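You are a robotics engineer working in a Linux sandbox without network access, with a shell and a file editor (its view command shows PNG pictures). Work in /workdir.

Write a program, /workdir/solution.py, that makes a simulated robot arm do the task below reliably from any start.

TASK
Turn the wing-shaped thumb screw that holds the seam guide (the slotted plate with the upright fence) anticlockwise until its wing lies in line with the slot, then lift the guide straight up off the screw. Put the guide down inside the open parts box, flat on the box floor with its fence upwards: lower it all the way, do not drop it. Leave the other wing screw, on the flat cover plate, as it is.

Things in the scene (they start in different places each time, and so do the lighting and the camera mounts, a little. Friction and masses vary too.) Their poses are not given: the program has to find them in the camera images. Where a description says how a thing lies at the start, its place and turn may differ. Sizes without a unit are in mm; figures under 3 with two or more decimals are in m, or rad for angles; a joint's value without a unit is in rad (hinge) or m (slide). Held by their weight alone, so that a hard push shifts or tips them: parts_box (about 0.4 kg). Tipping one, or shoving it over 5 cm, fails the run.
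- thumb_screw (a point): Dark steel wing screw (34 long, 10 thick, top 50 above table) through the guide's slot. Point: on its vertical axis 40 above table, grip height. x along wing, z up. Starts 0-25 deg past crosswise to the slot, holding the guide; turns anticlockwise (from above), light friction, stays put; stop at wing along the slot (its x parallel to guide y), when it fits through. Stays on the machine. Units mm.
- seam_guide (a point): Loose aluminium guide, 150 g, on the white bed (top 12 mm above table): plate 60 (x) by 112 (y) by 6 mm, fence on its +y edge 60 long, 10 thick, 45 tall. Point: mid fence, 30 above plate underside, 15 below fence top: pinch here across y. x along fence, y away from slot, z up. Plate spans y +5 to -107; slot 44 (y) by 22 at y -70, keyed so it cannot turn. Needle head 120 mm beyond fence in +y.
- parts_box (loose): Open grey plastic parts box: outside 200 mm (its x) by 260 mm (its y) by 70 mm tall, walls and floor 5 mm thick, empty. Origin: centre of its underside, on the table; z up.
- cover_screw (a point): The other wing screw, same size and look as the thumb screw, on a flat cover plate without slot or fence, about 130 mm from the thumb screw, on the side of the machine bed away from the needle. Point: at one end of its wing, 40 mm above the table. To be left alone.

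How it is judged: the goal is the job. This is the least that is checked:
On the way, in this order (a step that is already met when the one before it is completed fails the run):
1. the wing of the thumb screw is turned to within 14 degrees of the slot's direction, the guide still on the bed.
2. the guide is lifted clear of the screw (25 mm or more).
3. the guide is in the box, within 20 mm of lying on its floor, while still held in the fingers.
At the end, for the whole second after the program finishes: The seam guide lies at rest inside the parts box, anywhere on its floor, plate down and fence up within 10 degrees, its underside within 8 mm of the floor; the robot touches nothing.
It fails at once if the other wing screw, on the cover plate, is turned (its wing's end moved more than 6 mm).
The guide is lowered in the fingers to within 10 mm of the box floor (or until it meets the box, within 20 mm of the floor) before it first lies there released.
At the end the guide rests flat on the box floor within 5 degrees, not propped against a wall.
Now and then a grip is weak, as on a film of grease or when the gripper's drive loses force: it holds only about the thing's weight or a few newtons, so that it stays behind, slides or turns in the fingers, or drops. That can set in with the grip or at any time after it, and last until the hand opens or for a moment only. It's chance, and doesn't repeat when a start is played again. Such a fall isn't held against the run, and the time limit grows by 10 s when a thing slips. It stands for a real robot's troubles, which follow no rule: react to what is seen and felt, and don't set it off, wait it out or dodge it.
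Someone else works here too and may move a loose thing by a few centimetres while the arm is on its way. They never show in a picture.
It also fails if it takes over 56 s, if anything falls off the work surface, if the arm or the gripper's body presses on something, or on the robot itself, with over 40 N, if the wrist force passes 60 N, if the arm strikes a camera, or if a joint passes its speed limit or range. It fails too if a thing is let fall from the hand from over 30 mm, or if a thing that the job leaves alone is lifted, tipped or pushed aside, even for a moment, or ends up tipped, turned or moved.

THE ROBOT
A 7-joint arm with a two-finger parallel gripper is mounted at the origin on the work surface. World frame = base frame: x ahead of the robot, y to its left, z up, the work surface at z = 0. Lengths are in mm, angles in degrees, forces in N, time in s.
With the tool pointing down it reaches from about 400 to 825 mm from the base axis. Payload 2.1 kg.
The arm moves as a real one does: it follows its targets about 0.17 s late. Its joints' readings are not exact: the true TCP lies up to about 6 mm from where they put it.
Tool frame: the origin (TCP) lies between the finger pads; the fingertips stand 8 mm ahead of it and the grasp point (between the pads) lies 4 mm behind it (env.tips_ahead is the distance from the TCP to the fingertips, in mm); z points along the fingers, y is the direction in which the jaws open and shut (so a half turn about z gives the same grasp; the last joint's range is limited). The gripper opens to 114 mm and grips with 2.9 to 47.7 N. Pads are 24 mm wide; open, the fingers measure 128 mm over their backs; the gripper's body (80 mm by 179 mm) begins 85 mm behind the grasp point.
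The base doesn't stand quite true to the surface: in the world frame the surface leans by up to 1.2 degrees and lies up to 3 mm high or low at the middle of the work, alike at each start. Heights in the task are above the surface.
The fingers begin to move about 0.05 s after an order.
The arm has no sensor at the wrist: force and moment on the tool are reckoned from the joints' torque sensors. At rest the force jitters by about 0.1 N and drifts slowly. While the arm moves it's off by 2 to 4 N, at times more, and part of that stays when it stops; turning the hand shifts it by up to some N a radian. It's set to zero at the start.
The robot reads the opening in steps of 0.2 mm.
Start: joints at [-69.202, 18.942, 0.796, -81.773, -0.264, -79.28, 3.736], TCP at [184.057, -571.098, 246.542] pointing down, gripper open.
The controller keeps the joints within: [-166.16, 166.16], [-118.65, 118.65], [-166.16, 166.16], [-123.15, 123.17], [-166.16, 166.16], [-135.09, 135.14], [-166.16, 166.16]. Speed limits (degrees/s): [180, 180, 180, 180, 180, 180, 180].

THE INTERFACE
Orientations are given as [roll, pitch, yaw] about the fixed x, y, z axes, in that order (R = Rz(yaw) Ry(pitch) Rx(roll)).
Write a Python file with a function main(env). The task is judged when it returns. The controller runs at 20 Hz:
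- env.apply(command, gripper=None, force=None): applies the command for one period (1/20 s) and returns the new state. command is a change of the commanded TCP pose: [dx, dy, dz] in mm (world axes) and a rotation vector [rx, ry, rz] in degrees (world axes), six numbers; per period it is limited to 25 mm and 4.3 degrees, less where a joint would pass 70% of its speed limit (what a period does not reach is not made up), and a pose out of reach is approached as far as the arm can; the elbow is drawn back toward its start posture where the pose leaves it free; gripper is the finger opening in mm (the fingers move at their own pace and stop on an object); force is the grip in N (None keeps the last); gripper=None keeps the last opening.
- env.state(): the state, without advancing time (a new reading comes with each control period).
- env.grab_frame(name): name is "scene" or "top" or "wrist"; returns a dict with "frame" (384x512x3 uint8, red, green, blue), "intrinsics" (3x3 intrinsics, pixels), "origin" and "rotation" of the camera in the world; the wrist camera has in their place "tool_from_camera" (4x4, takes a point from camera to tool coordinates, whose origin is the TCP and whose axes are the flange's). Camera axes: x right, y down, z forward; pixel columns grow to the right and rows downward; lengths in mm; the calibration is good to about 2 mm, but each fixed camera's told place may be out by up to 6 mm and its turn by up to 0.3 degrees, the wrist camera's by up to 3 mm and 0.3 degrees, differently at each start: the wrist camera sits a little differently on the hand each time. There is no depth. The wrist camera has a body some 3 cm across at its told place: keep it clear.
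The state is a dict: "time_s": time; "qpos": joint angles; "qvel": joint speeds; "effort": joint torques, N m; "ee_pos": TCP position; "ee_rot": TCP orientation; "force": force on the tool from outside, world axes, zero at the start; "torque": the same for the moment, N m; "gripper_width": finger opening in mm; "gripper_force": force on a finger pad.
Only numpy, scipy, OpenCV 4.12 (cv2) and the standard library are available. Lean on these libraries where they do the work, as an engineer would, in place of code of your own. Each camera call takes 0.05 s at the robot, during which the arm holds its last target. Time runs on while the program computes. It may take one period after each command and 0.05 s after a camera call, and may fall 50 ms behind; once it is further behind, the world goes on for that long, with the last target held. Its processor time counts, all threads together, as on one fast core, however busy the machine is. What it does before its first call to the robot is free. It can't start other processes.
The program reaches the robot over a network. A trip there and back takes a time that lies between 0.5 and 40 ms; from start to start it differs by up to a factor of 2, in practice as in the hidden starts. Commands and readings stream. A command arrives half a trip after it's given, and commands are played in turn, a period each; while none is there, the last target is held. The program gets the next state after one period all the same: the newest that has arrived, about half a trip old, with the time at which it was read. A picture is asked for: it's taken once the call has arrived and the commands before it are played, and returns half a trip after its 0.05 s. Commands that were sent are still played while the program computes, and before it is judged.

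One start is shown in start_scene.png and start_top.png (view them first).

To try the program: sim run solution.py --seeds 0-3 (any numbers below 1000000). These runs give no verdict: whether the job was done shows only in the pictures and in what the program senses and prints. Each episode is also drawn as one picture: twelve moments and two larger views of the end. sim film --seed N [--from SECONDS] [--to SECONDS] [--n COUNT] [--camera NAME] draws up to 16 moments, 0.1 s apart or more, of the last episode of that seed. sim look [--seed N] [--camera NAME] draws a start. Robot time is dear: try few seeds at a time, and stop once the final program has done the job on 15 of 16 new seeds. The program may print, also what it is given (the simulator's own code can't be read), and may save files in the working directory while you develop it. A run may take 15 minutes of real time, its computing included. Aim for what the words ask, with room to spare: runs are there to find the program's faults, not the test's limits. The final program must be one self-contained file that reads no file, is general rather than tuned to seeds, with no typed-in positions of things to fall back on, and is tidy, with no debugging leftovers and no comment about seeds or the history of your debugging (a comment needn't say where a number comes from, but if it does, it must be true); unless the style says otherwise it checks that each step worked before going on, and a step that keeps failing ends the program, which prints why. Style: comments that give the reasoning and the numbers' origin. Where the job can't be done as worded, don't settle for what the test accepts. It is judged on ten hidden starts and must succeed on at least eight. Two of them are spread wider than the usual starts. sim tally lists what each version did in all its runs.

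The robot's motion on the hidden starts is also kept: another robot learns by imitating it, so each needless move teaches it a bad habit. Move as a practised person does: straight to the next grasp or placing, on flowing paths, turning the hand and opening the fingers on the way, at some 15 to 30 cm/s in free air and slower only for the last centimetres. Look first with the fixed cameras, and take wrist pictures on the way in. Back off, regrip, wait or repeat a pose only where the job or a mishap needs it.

View /workdir/start_scene.png

View /workdir/start_top.png

```bash
cd /workdir; ls -la; sim --help; sim run --help; sim film --help; sim look --help; nproc; python3 -V
```

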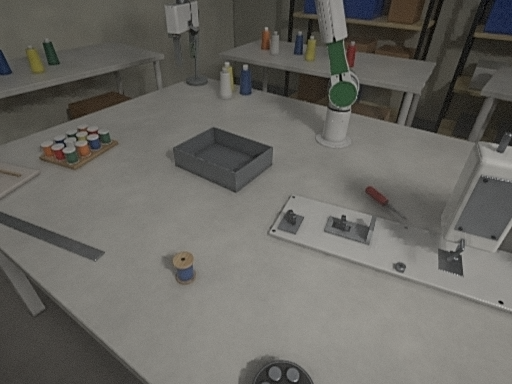

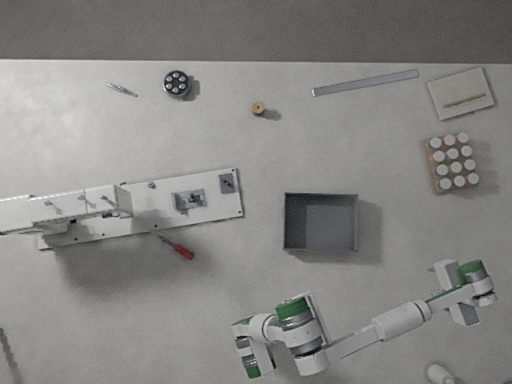

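```text
total 544
drwxr-xr-x  3 agent agent   4096 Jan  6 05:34 .
drwxr-xr-x 23 root  root    4096 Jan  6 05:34 ..
drwxr-xr-x  2 agent agent   4096 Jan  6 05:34 pics
-rw-r--r--  1 agent agent 272368 Jan  1  1970 start_scene.png
-rw-r--r--  1 agent agent 267157 Jan  1  1970 start_top.png
usage: sim [-h] {run,look,film,tally} ...

positional arguments:
  {run,look,film,tally}

options:
  -h, --help            show this help message and exit
usage: sim run [-h] [--seeds SEEDS] [--film] program

positional arguments:
  program

options:
  -h, --help     show this help message and exit
  --seeds SEEDS
  --film
usage: sim film [-h] [--seed SEED] [--from START] [--to STOP] [--n N]
                [--camera CAMERA]

options:
  -h, --help       show this help message and exit
  --seed SEED
  --from START
  --to STOP
  --n N
  --camera CAMERA
usage: sim look [-h] [--seed SEED] [--camera CAMERA]

options:
  -h, --help       show this help message and exit
  --seed SEED
  --camera CAMERA
4
Python 3.13.15
```

```bash
cd /workdir; mkdir -p d; cat > probe.py <<'E'
import numpy as np, pickle, time
def main(env):
    out={'s':env.state()}
    for n in ('top','scene','wrist'):
        out[n]=env.grab_frame(n)
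        print(n,{k:np.round(v,3).tolist() for k,v in out[n].items() if k!='frame'})
    print(out['s'],env.tips_ahead,[a for a in dir(env) if a[0]!='_'])
    pickle.dump(out,open('d/start_%d.pkl'%int(abs(out['top']['origin'][0])*1000),'wb'))
E
sim run probe.py --seeds 0-1; for s in 2 3 4 5 6 7; do sim look --seed $s --camera top; done; ls d pics
```

```text
seed 0: ran (1.49 s)
  peaks (forces smoothed over 0.04 s; joint_speed as a share of its limit): {'wrist_N': 0.03, 'joint_speed': 0.0}
  printed:
    top {'intrinsics': [[514.481, 0.0, 255.005], [0.0, 514.481, 186.282], [0.0, 0.0, 1.0]], 'origin': [284.984, -41.378, 1837.754], 'rotation': [-172.647, 0.879, -90.424]}
    scene {'intrinsics': [[322.112, 0.0, 255.592], [0.0, 322.112, 186.05], [0.0, 0.0, 1.0]], 'origin': [1098.476, 388.441, 594.264], 'rotation': [-127.374, -1.534, 124.291]}
    wrist {'intrinsics': [[309.969, 0.0, 254.096], [0.0, 309.969, 194.772], [0.0, 0.0, 1.0]], 'tool_from_camera': [[-0.0, -0.96, -0.278, 81.403], [1.0, -0.001, 0.0, 5.92], [-0.001, -0.278, 0.96, -170.551], [0.0, 0.0, 0.0, 1.0]]}
    {'time_s': 0.0, 'qpos': array([-6.92478398e+01,  1.89419108e+01,  9.84831781e-01, -8.20175015e+01,
           -7.45011047e-03, -7.94703701e+01,  3.74439700e+00]), 'qvel': array([-0.20743174, -0.10470104, -0.1637076 , -0.01342505,  0.06030335,
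            0.35612592,  0.01639423]), 'effort': array([ 1.33654647e-01, -2.35094141e+01, -7.93124188e-01,  1.01088083e+01,
           -3.91384212e-01, -1.44150782e-01,  1.20804305e-02]), 'ee_pos': array([ 185.70335115, -567.62466748,  244.39959908]), 'ee_rot': array([-179.71619758,    0.44665683,  -72.05703913]), 'force': array([0., 0., 0.]), 'torque': array([-0.00172107, -0.00111325, -0.00258876]), 'gripper_force': 0.0, 'gripper_width': 113.62799999999999} 8.0 ['Unreachable', 'apply', 'grab_frame', 'state', 'tips_ahead']
seed 1: ran (1.48 s)
  peaks (forces smoothed over 0.04 s; joint_speed as a share of its limit): {'wrist_N': 0.03, 'joint_speed': 0.0}
  printed:
    top {'intrinsics': [[514.481, 0.0, 255.005], [0.0, 514.481, 186.282], [0.0, 0.0, 1.0]], 'origin': [267.683, -31.143, 1859.147], 'rotation': [-172.354, 1.2, -91.153]}
    scene {'intrinsics': [[322.112, 0.0, 255.592], [0.0, 322.112, 186.05], [0.0, 0.0, 1.0]], 'origin': [1100.897, 367.64, 555.529], 'rotation': [-126.267, -1.476, 122.078]}
    wrist {'intrinsics': [[309.969, 0.0, 254.096], [0.0, 309.969, 194.772], [0.0, 0.0, 1.0]], 'tool_from_camera': [[-0.0, -0.96, -0.278, 81.404], [1.0, -0.001, 0.0, 5.918], [-0.001, -0.278, 0.96, -170.55], [0.0, 0.0, 0.0, 1.0]]}
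    {'time_s': 0.0, 'qpos': array([-6.92471949e+01,  1.89425018e+01,  9.83932363e-01, -8.20181435e+01,
           -7.26792454e-03, -7.94686642e+01,  3.74312224e+00]), 'qvel': array([-0.17474784, -0.02169562,  0.26271743,  0.17993134,  0.08835944,
            0.18647094,  0.08042796]), 'effort': array([ 1.35399098e-01, -2.34964338e+01, -7.86884052e-01,  1.01242600e+01,
           -3.79821465e-01, -1.39165412e-01,  1.18771929e-02]), 'ee_pos': array([ 185.70412921, -567.62907642,  244.38880368]), 'ee_rot': array([-179.71626032,    0.44617676,  -72.05601104]), 'force': array([0., 0., 0.]), 'torque': array([ 0.00255461, -0.00584484,  0.00172925]), 'gripper_force': 0.0, 'gripper_width': 113.62799999999999} 8.0 ['Unreachable', 'apply', 'grab_frame', 'state', 'tips_ahead']
2 run
picture: /workdir/pics/look_1.png
picture: /workdir/pics/look_2.png
picture: /workdir/pics/look_3.png
picture: /workdir/pics/look_4.png
picture: /workdir/pics/look_5.png
picture: /workdir/pics/look_6.png
d:
start_267683.pkl
start_284984.pkl

pics:
look_1.png
look_2.png
look_3.png
look_4.png
look_5.png
look_6.png
```

```bash
cd /workdir; python3 -c "
import cv2,numpy as np,pickle,glob
im=[cv2.imread(f'pics/look_{i}.png') for i in range(1,7)];print(im[0].shape)
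cv2.imwrite('m.png',np.vstack([np.hstack(im[:3]),np.hstack(im[3:])]))
r=[]
for f in sorted(glob.glob('d/start*')):
  d=pickle.load(open(f,'rb'));r.append(np.hstack([d[n]['frame'][...,::-1] for n in ('top','scene','wrist')]))
cv2.imwrite('m2.png',np.vstack(r))
a=cv2.imread('start_top.png')[150:270,130:380];b=cv2.imread('start_scene.png')[120:270,160:410]
cv2.imwrite('m3.png',cv2.resize(np.vstack([a,b]),None,fx=5,fy=5,interpolation=cv2.INTER_CUBIC))
"
```

View /workdir/m.png

View /workdir/m2.png

View /workdir/m3.png

```text
(384, 512, 3)
```

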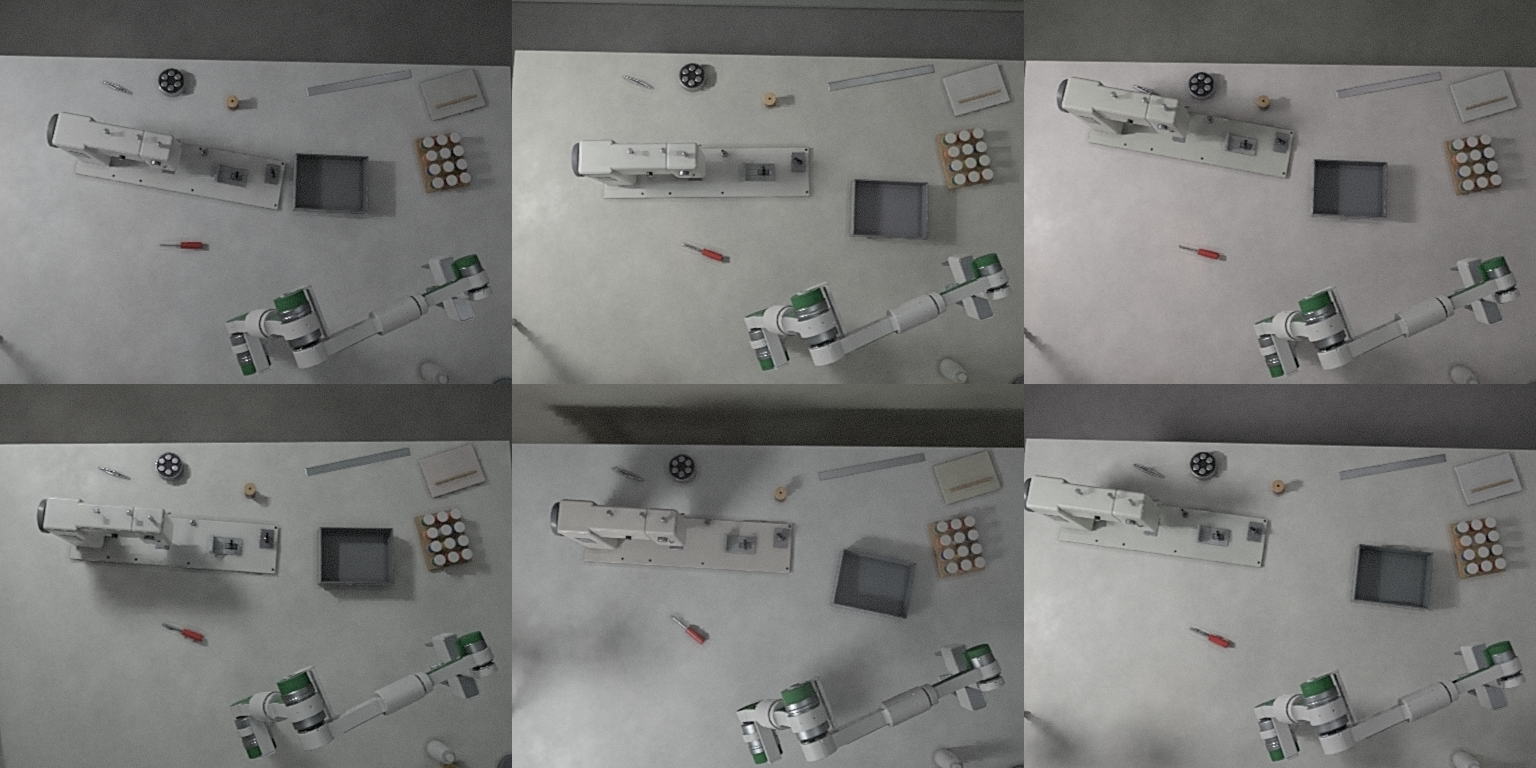

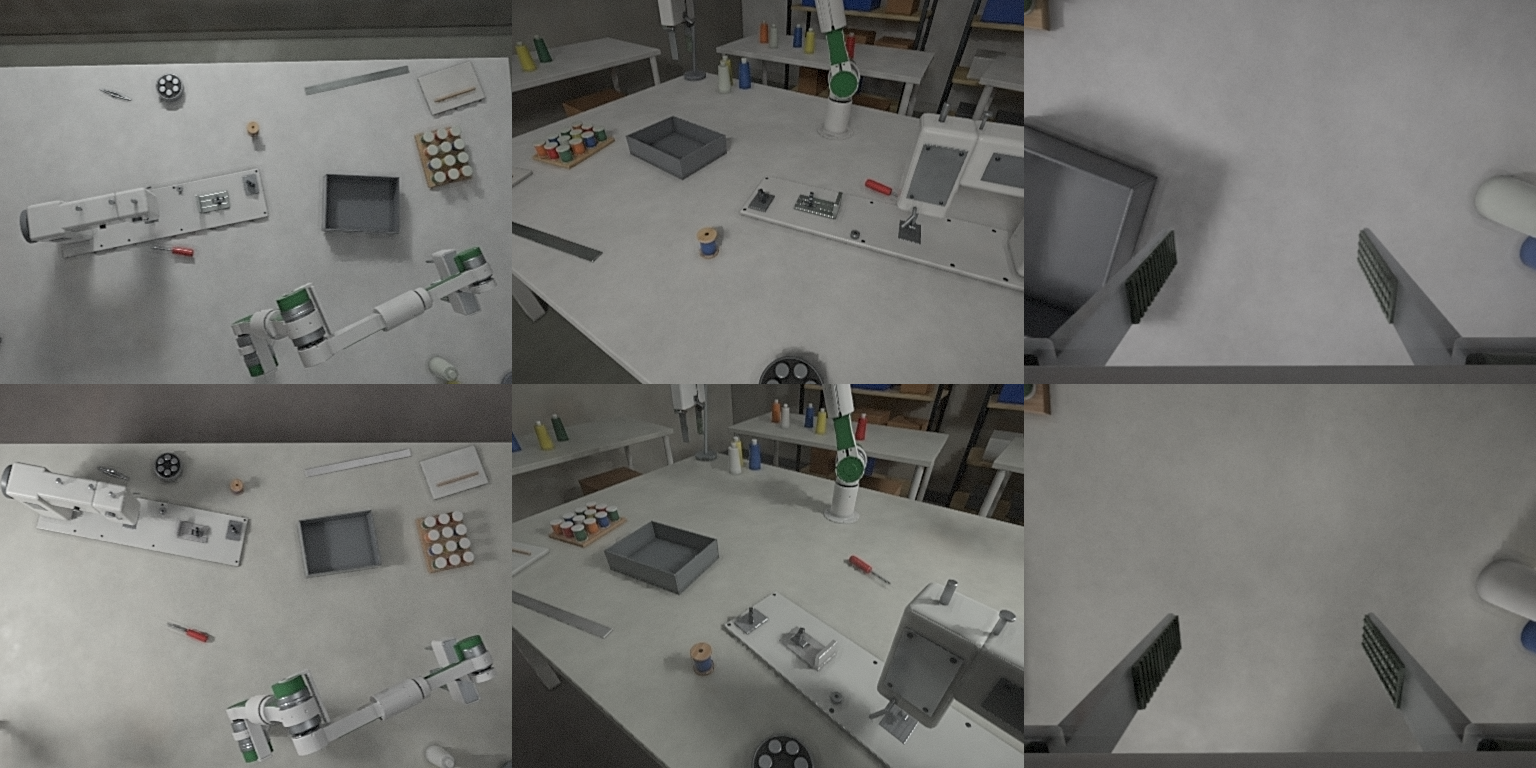

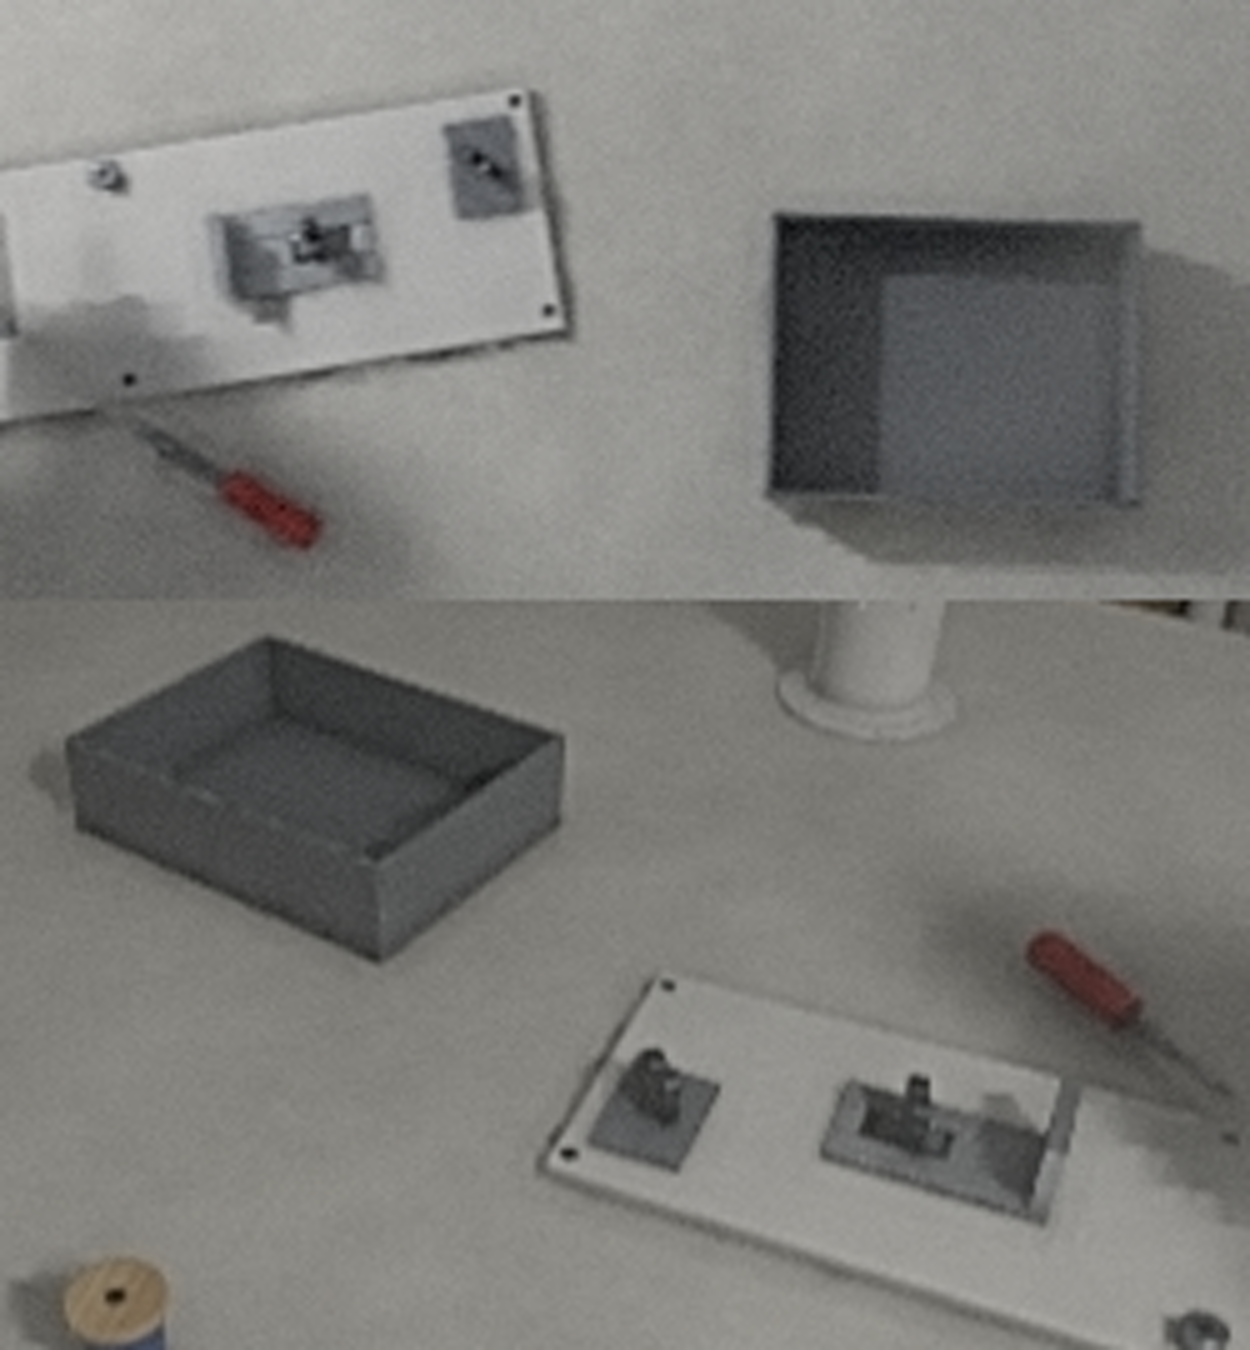

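```bash
cd /workdir; cat > lib.py <<'E'
import numpy as np, cv2, pickle, glob
from scipy.spatial.transform import Rotation as Rot
def rpy(a): return Rot.from_euler('xyz',a,degrees=True).as_matrix()
class View:
    def __init__(s,f,st=None):
        s.rgb=f['frame'];s.grey=cv2.cvtColor(s.rgb,cv2.COLOR_RGB2GRAY).astype(np.float32);s.K=np.array(f['intrinsics'])
        if st is None: s.o=np.array(f['origin']);s.R=rpy(f['rotation'])
        else:
            T=np.array(f['tool_from_camera']);R=rpy(st['ee_rot']);s.R=R@T[:3,:3];s.o=st['ee_pos']+R@T[:3,3]
    def px(s,P):
        q=(np.asarray(P,float)-s.o)@s.R@s.K.T;return q[...,:2]/q[...,2:]
    def back(s,uv,z):
        d=s.R@np.linalg.solve(s.K,[uv[0],uv[1],1]);return s.o+d*(z-s.o[2])/d[2]
    def plan(s,x0,x1,y0,y1,z,mm):
        X,Y=np.meshgrid(np.arange(x0,x1,mm),np.arange(y0,y1,mm),indexing='ij')
        p=s.px(np.dstack([X,Y,X*0+z])).astype(np.float32)
        return cv2.remap(s.rgb[...,::-1].copy(),p,None,cv2.INTER_CUBIC)
E
python3 -c "
from lib import *
r=[]
for f in sorted(glob.glob('d/start*')):
  d=pickle.load(open(f,'rb'));r.append(View(d['top']).plan(350,800,-600,700,18,1))
cv2.imwrite('m.png',np.vstack(r))
"
for s in $(seq 8 31); do sim look --seed $s --camera top >/dev/null; done
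python3 -c "
import cv2,numpy as np
im=[cv2.imread(f'pics/look_{i}.png')[50:290] for i in range(7,31)]
cv2.imwrite('m2.png',np.vstack([np.hstack(im[i:i+4]) for i in range(0,24,4)]))"
```

View /workdir/m.png

View /workdir/m2.png

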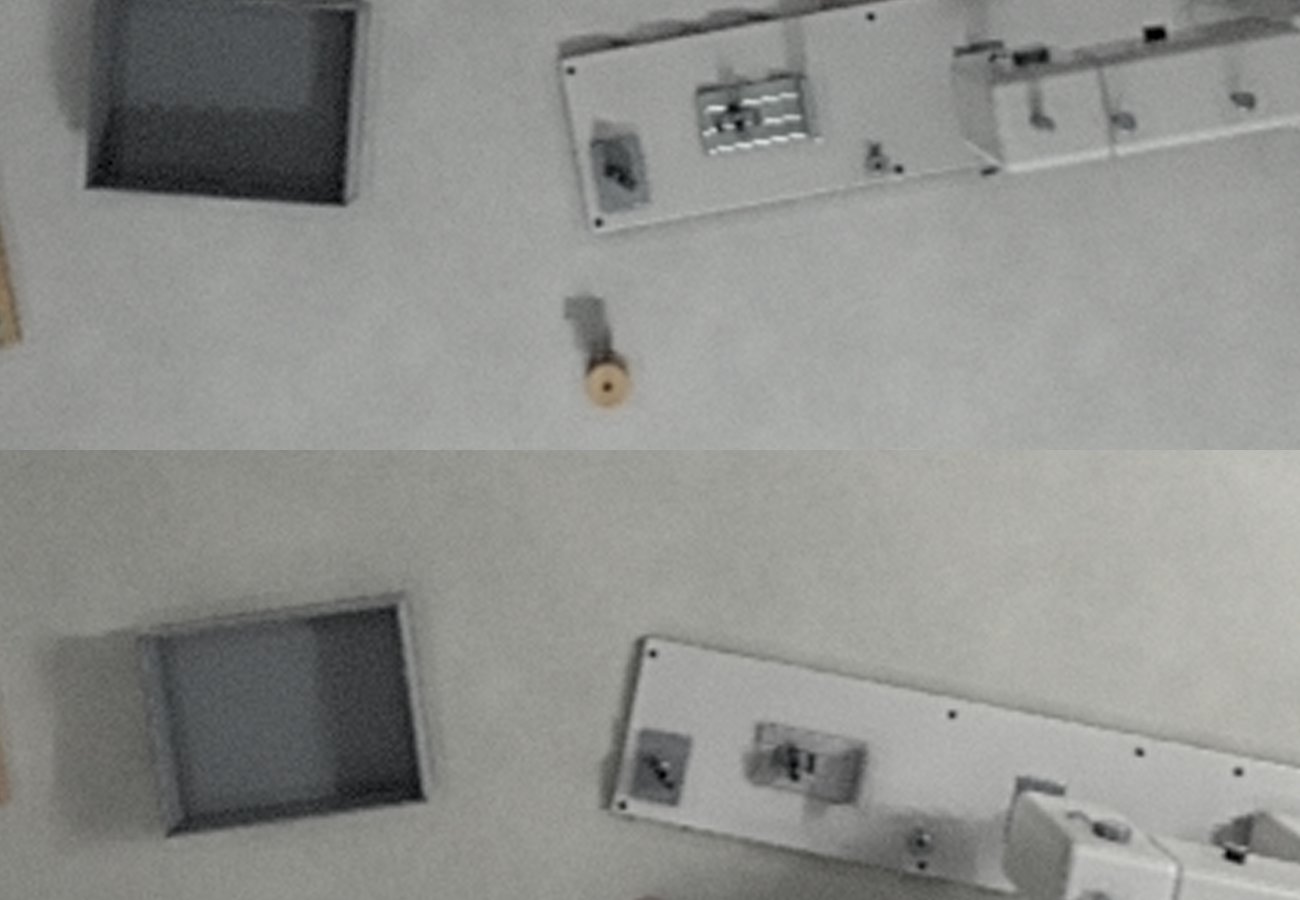

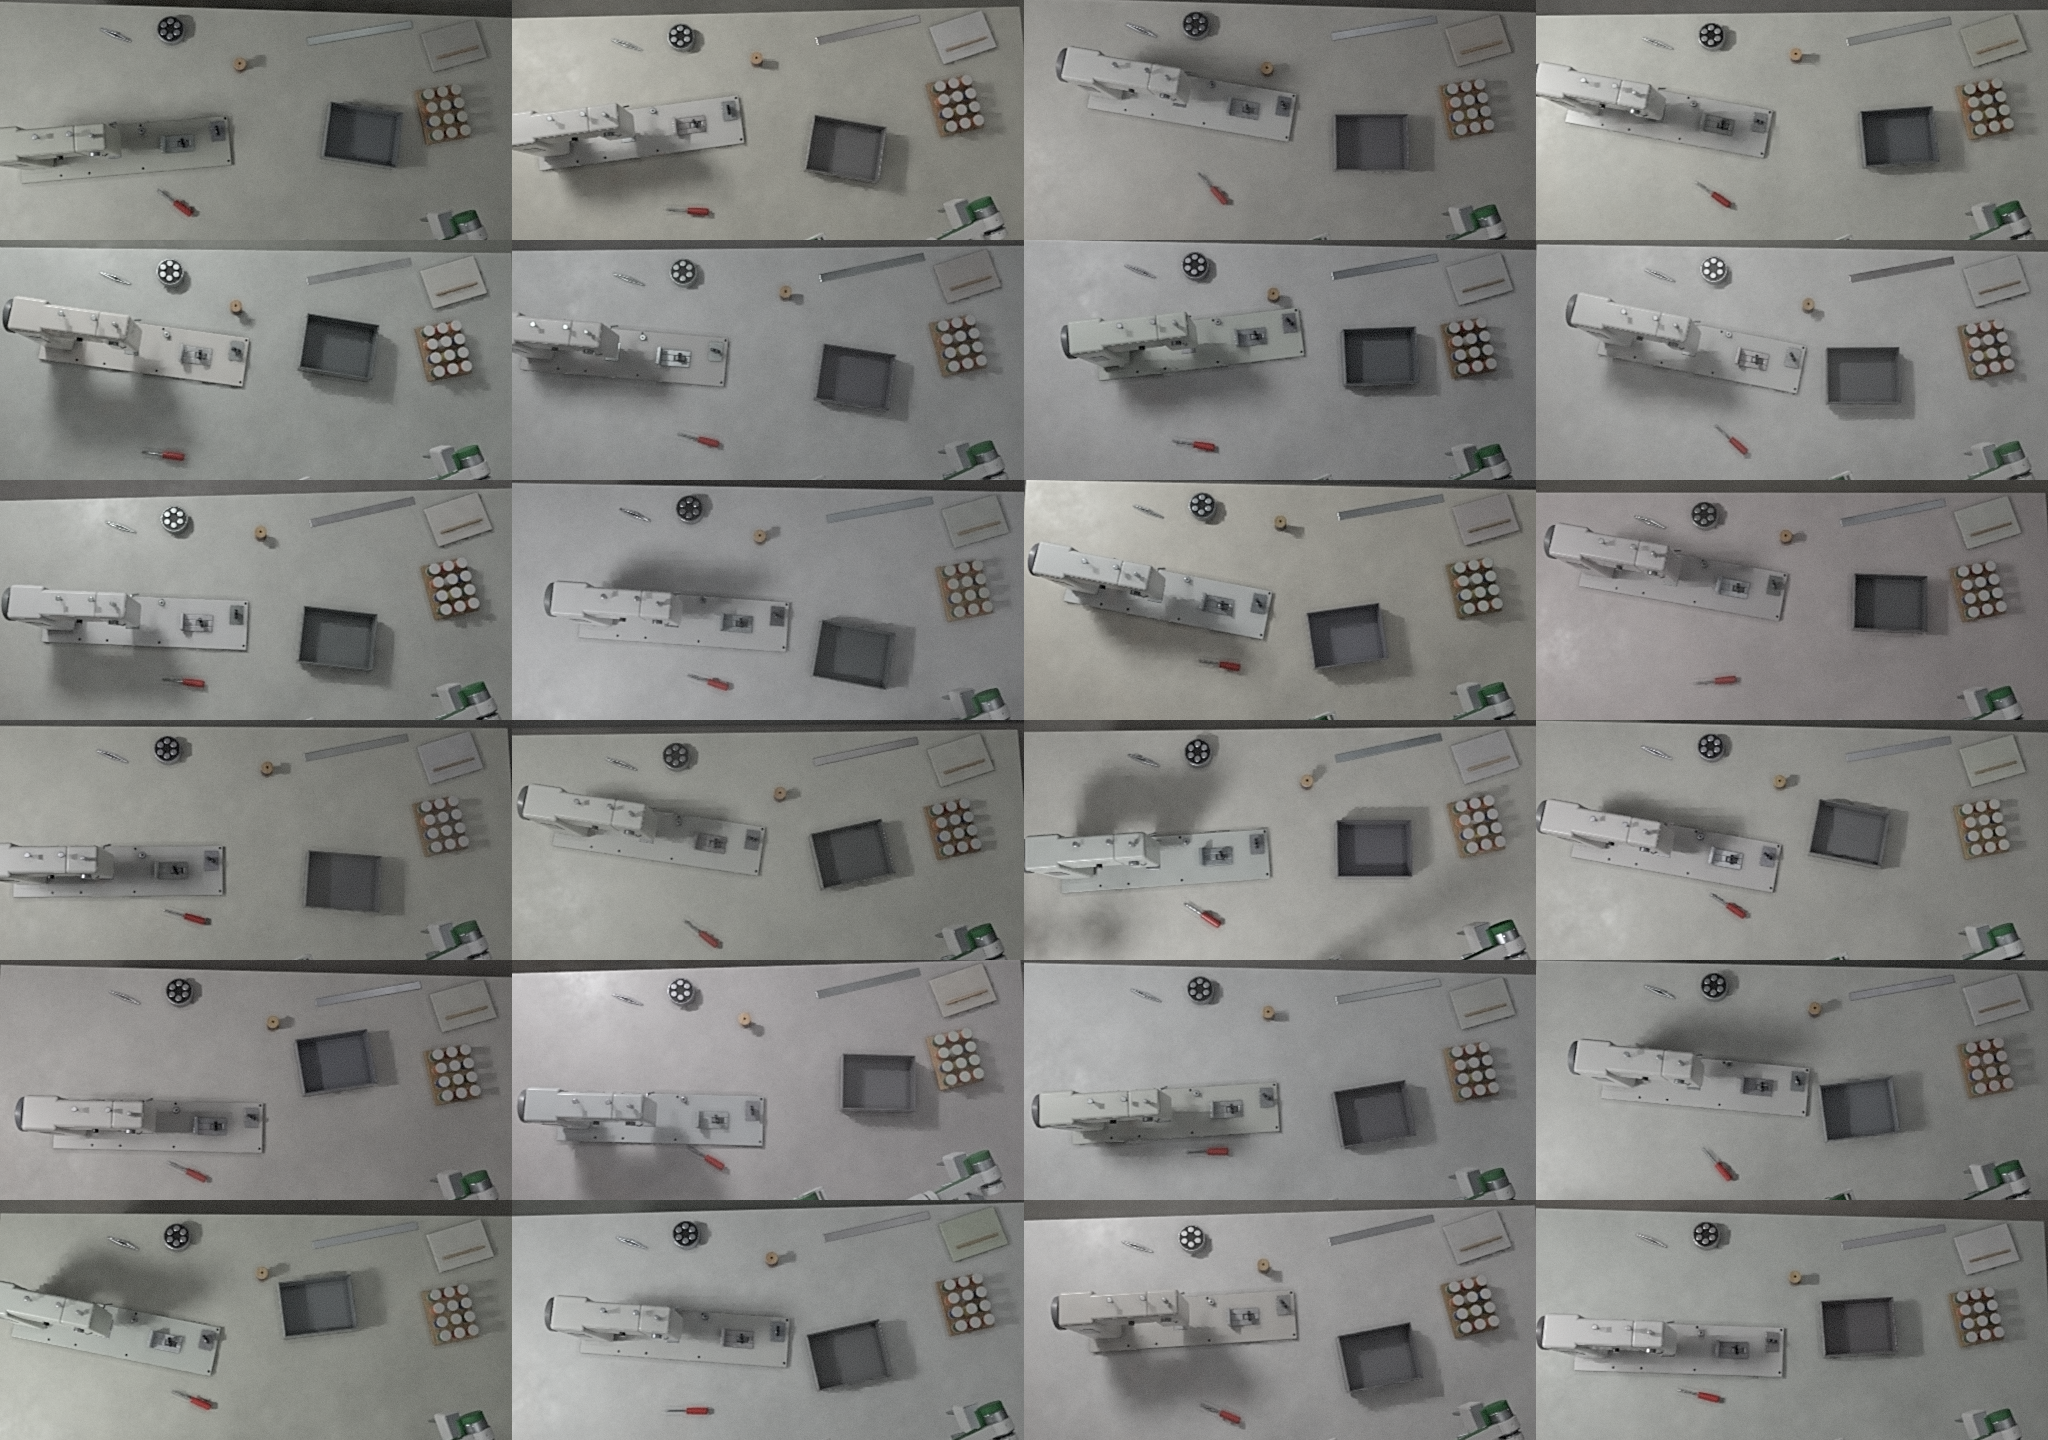

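```bash
cd /workdir; cat > coarse.py <<'E'
from lib import *
CELL=4.0
def rz(a): return rpy([0,0,a])
def plan(v,z):
    X,Y=np.meshgrid(np.arange(200,950,CELL),np.arange(-700,700,CELL),indexing='ij')
    g=np.dstack([X,Y,X*0+z]);return cv2.remap(np.log(v.grey+10),v.px(g).astype(np.float32),None,cv2.INTER_LINEAR,borderMode=cv2.BORDER_REPLICATE),g
def band(i): return cv2.GaussianBlur(i,(0,0),.7)-cv2.GaussianBlur(i,(0,0),3)
def bedt(a):
    n=np.arange(-200,201,CELL);m=np.arange(-160,161,CELL)
    X,Y=np.meshgrid(m,n,indexing='ij');c,s=np.cos(np.radians(a)),np.sin(np.radians(a));x=c*X+s*Y;y=-s*X+c*Y
    def rect(cx,cy,w,h): return np.clip(.5+np.minimum(w/2-abs(x-cx),h/2-abs(y-cy))/CELL,0,1)
    t=-.5*rect(35,-129,70,50)-.2*rect(0,19,60,112)-.7*rect(0,0,22,16)-.5*rect(35,-129,18,18)+.3*rect(0,200,176,736)-.2*rect(0,200,184,744)
    for p in [(77.5,-158),(-77.5,-158),(77.5,147),(-77.5,147)]: t-=1.3*rect(*p,8,8)
    return band(t.astype(np.float32))
BT={a:bedt(a) for a in np.arange(-45,46,2.)}
def find_bed(v):
    im,g=plan(v,12);im=band(im);r=[]
    for a,t in BT.items():
        _,s,_,l=cv2.minMaxLoc(cv2.matchTemplate(im,t,cv2.TM_CCORR_NORMED))
        r.append((s,g[l[1]+t.shape[0]//2,l[0]+t.shape[1]//2],a))
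    b=max(r,key=lambda k:k[0]);return b+(max([0]+[k[0] for k in r if np.linalg.norm(k[1]-b[1])>60]),)
if __name__=='__main__':
    import time;cv2.setNumThreads(1)
    d=pickle.load(open('d/start_284984.pkl','rb'));o=[]
    for i in range(1,31):
        f=dict(d['top']);f['frame']=cv2.imread(f'pics/look_{i}.png')[...,::-1].copy();v=View(f);t=time.time();s,p,a,s2=find_bed(v);print(i,round(s,2),round(s2,2),p,a,round(time.time()-t,3))
        X,Y=np.meshgrid(np.arange(-110,110),np.arange(-200,200),indexing='ij')
        o.append(cv2.remap(v.rgb,v.px(np.dstack([X,Y,X*0])@rz(a).T+p).astype(np.float32),None,cv2.INTER_CUBIC))
    o.append(np.mean(o,0).astype(np.uint8));o.append(o[-1])
    cv2.imwrite('m.png',np.vstack([np.hstack(o[i:i+4]) for i in range(0,32,4)]))
E
python3 coarse.py
```

View /workdir/m.png

```text
1 0.55 0.23 [556.  56.  12.] -11.0 0.039
2 0.61 0.23 [576.   0.  12.] 1.0 0.035
3 0.5 0.21 [672. 108.  12.] -11.0 0.033
4 0.56 0.2 [612.  72.  12.] -5.0 0.033
5 0.49 0.2 [612.  64.  12.] -3.0 0.031
6 0.54 0.21 [648. 204.  12.] -9.0 0.033
7 0.52 0.2 [500. 244.  12.] 5.0 0.033
8 0.47 0.19 [568. 244.  12.] 7.0 0.033
9 0.53 0.19 [620. 100.  12.] -11.0 0.033
10 0.54 0.21 [564. 232.  12.] -11.0 0.032
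11 0.44 0.23 [600. 184.  12.] -9.0 0.032
12 0.37 0.21 [592. 300.  12.] -5.0 0.035
13 0.5 0.26 [668.  68.  12.] 7.0 0.033
14 0.39 0.18 [580. 108.  12.] -11.0 0.033
15 0.51 0.22 [500. 180.  12.] -3.0 0.034
16 0.62 0.2 [500.  80.  12.] -5.0 0.032
17 0.54 0.21 [560. 188.  12.] -11.0 0.033
18 0.49 0.23 [624. 176.  12.] -11.0 0.033
19 0.48 0.22 [476. 272.  12.] 1.0 0.033
20 0.59 0.2 [568. 172.  12.] -9.0 0.032
21 0.57 0.21 [524. 192.  12.] 3.0 0.033
22 0.44 0.19 [512. 200.  12.] -11.0 0.033
23 0.49 0.21 [416. 128.  12.] -1.0 0.034
24 0.39 0.22 [440. 168.  12.] -1.0 0.031
25 0.44 0.2 [476. 156.  12.] 3.0 0.035
26 0.5 0.19 [556.  92.  12.] -5.0 0.035
27 0.48 0.18 [504. 292.  12.] -11.0 0.034
28 0.52 0.21 [516.  76.  12.] -5.0 0.035
29 0.44 0.19 [592.  92.  12.] 3.0 0.034
30 0.53 0.22 [476. 180.  12.] -3.0 0.035
```

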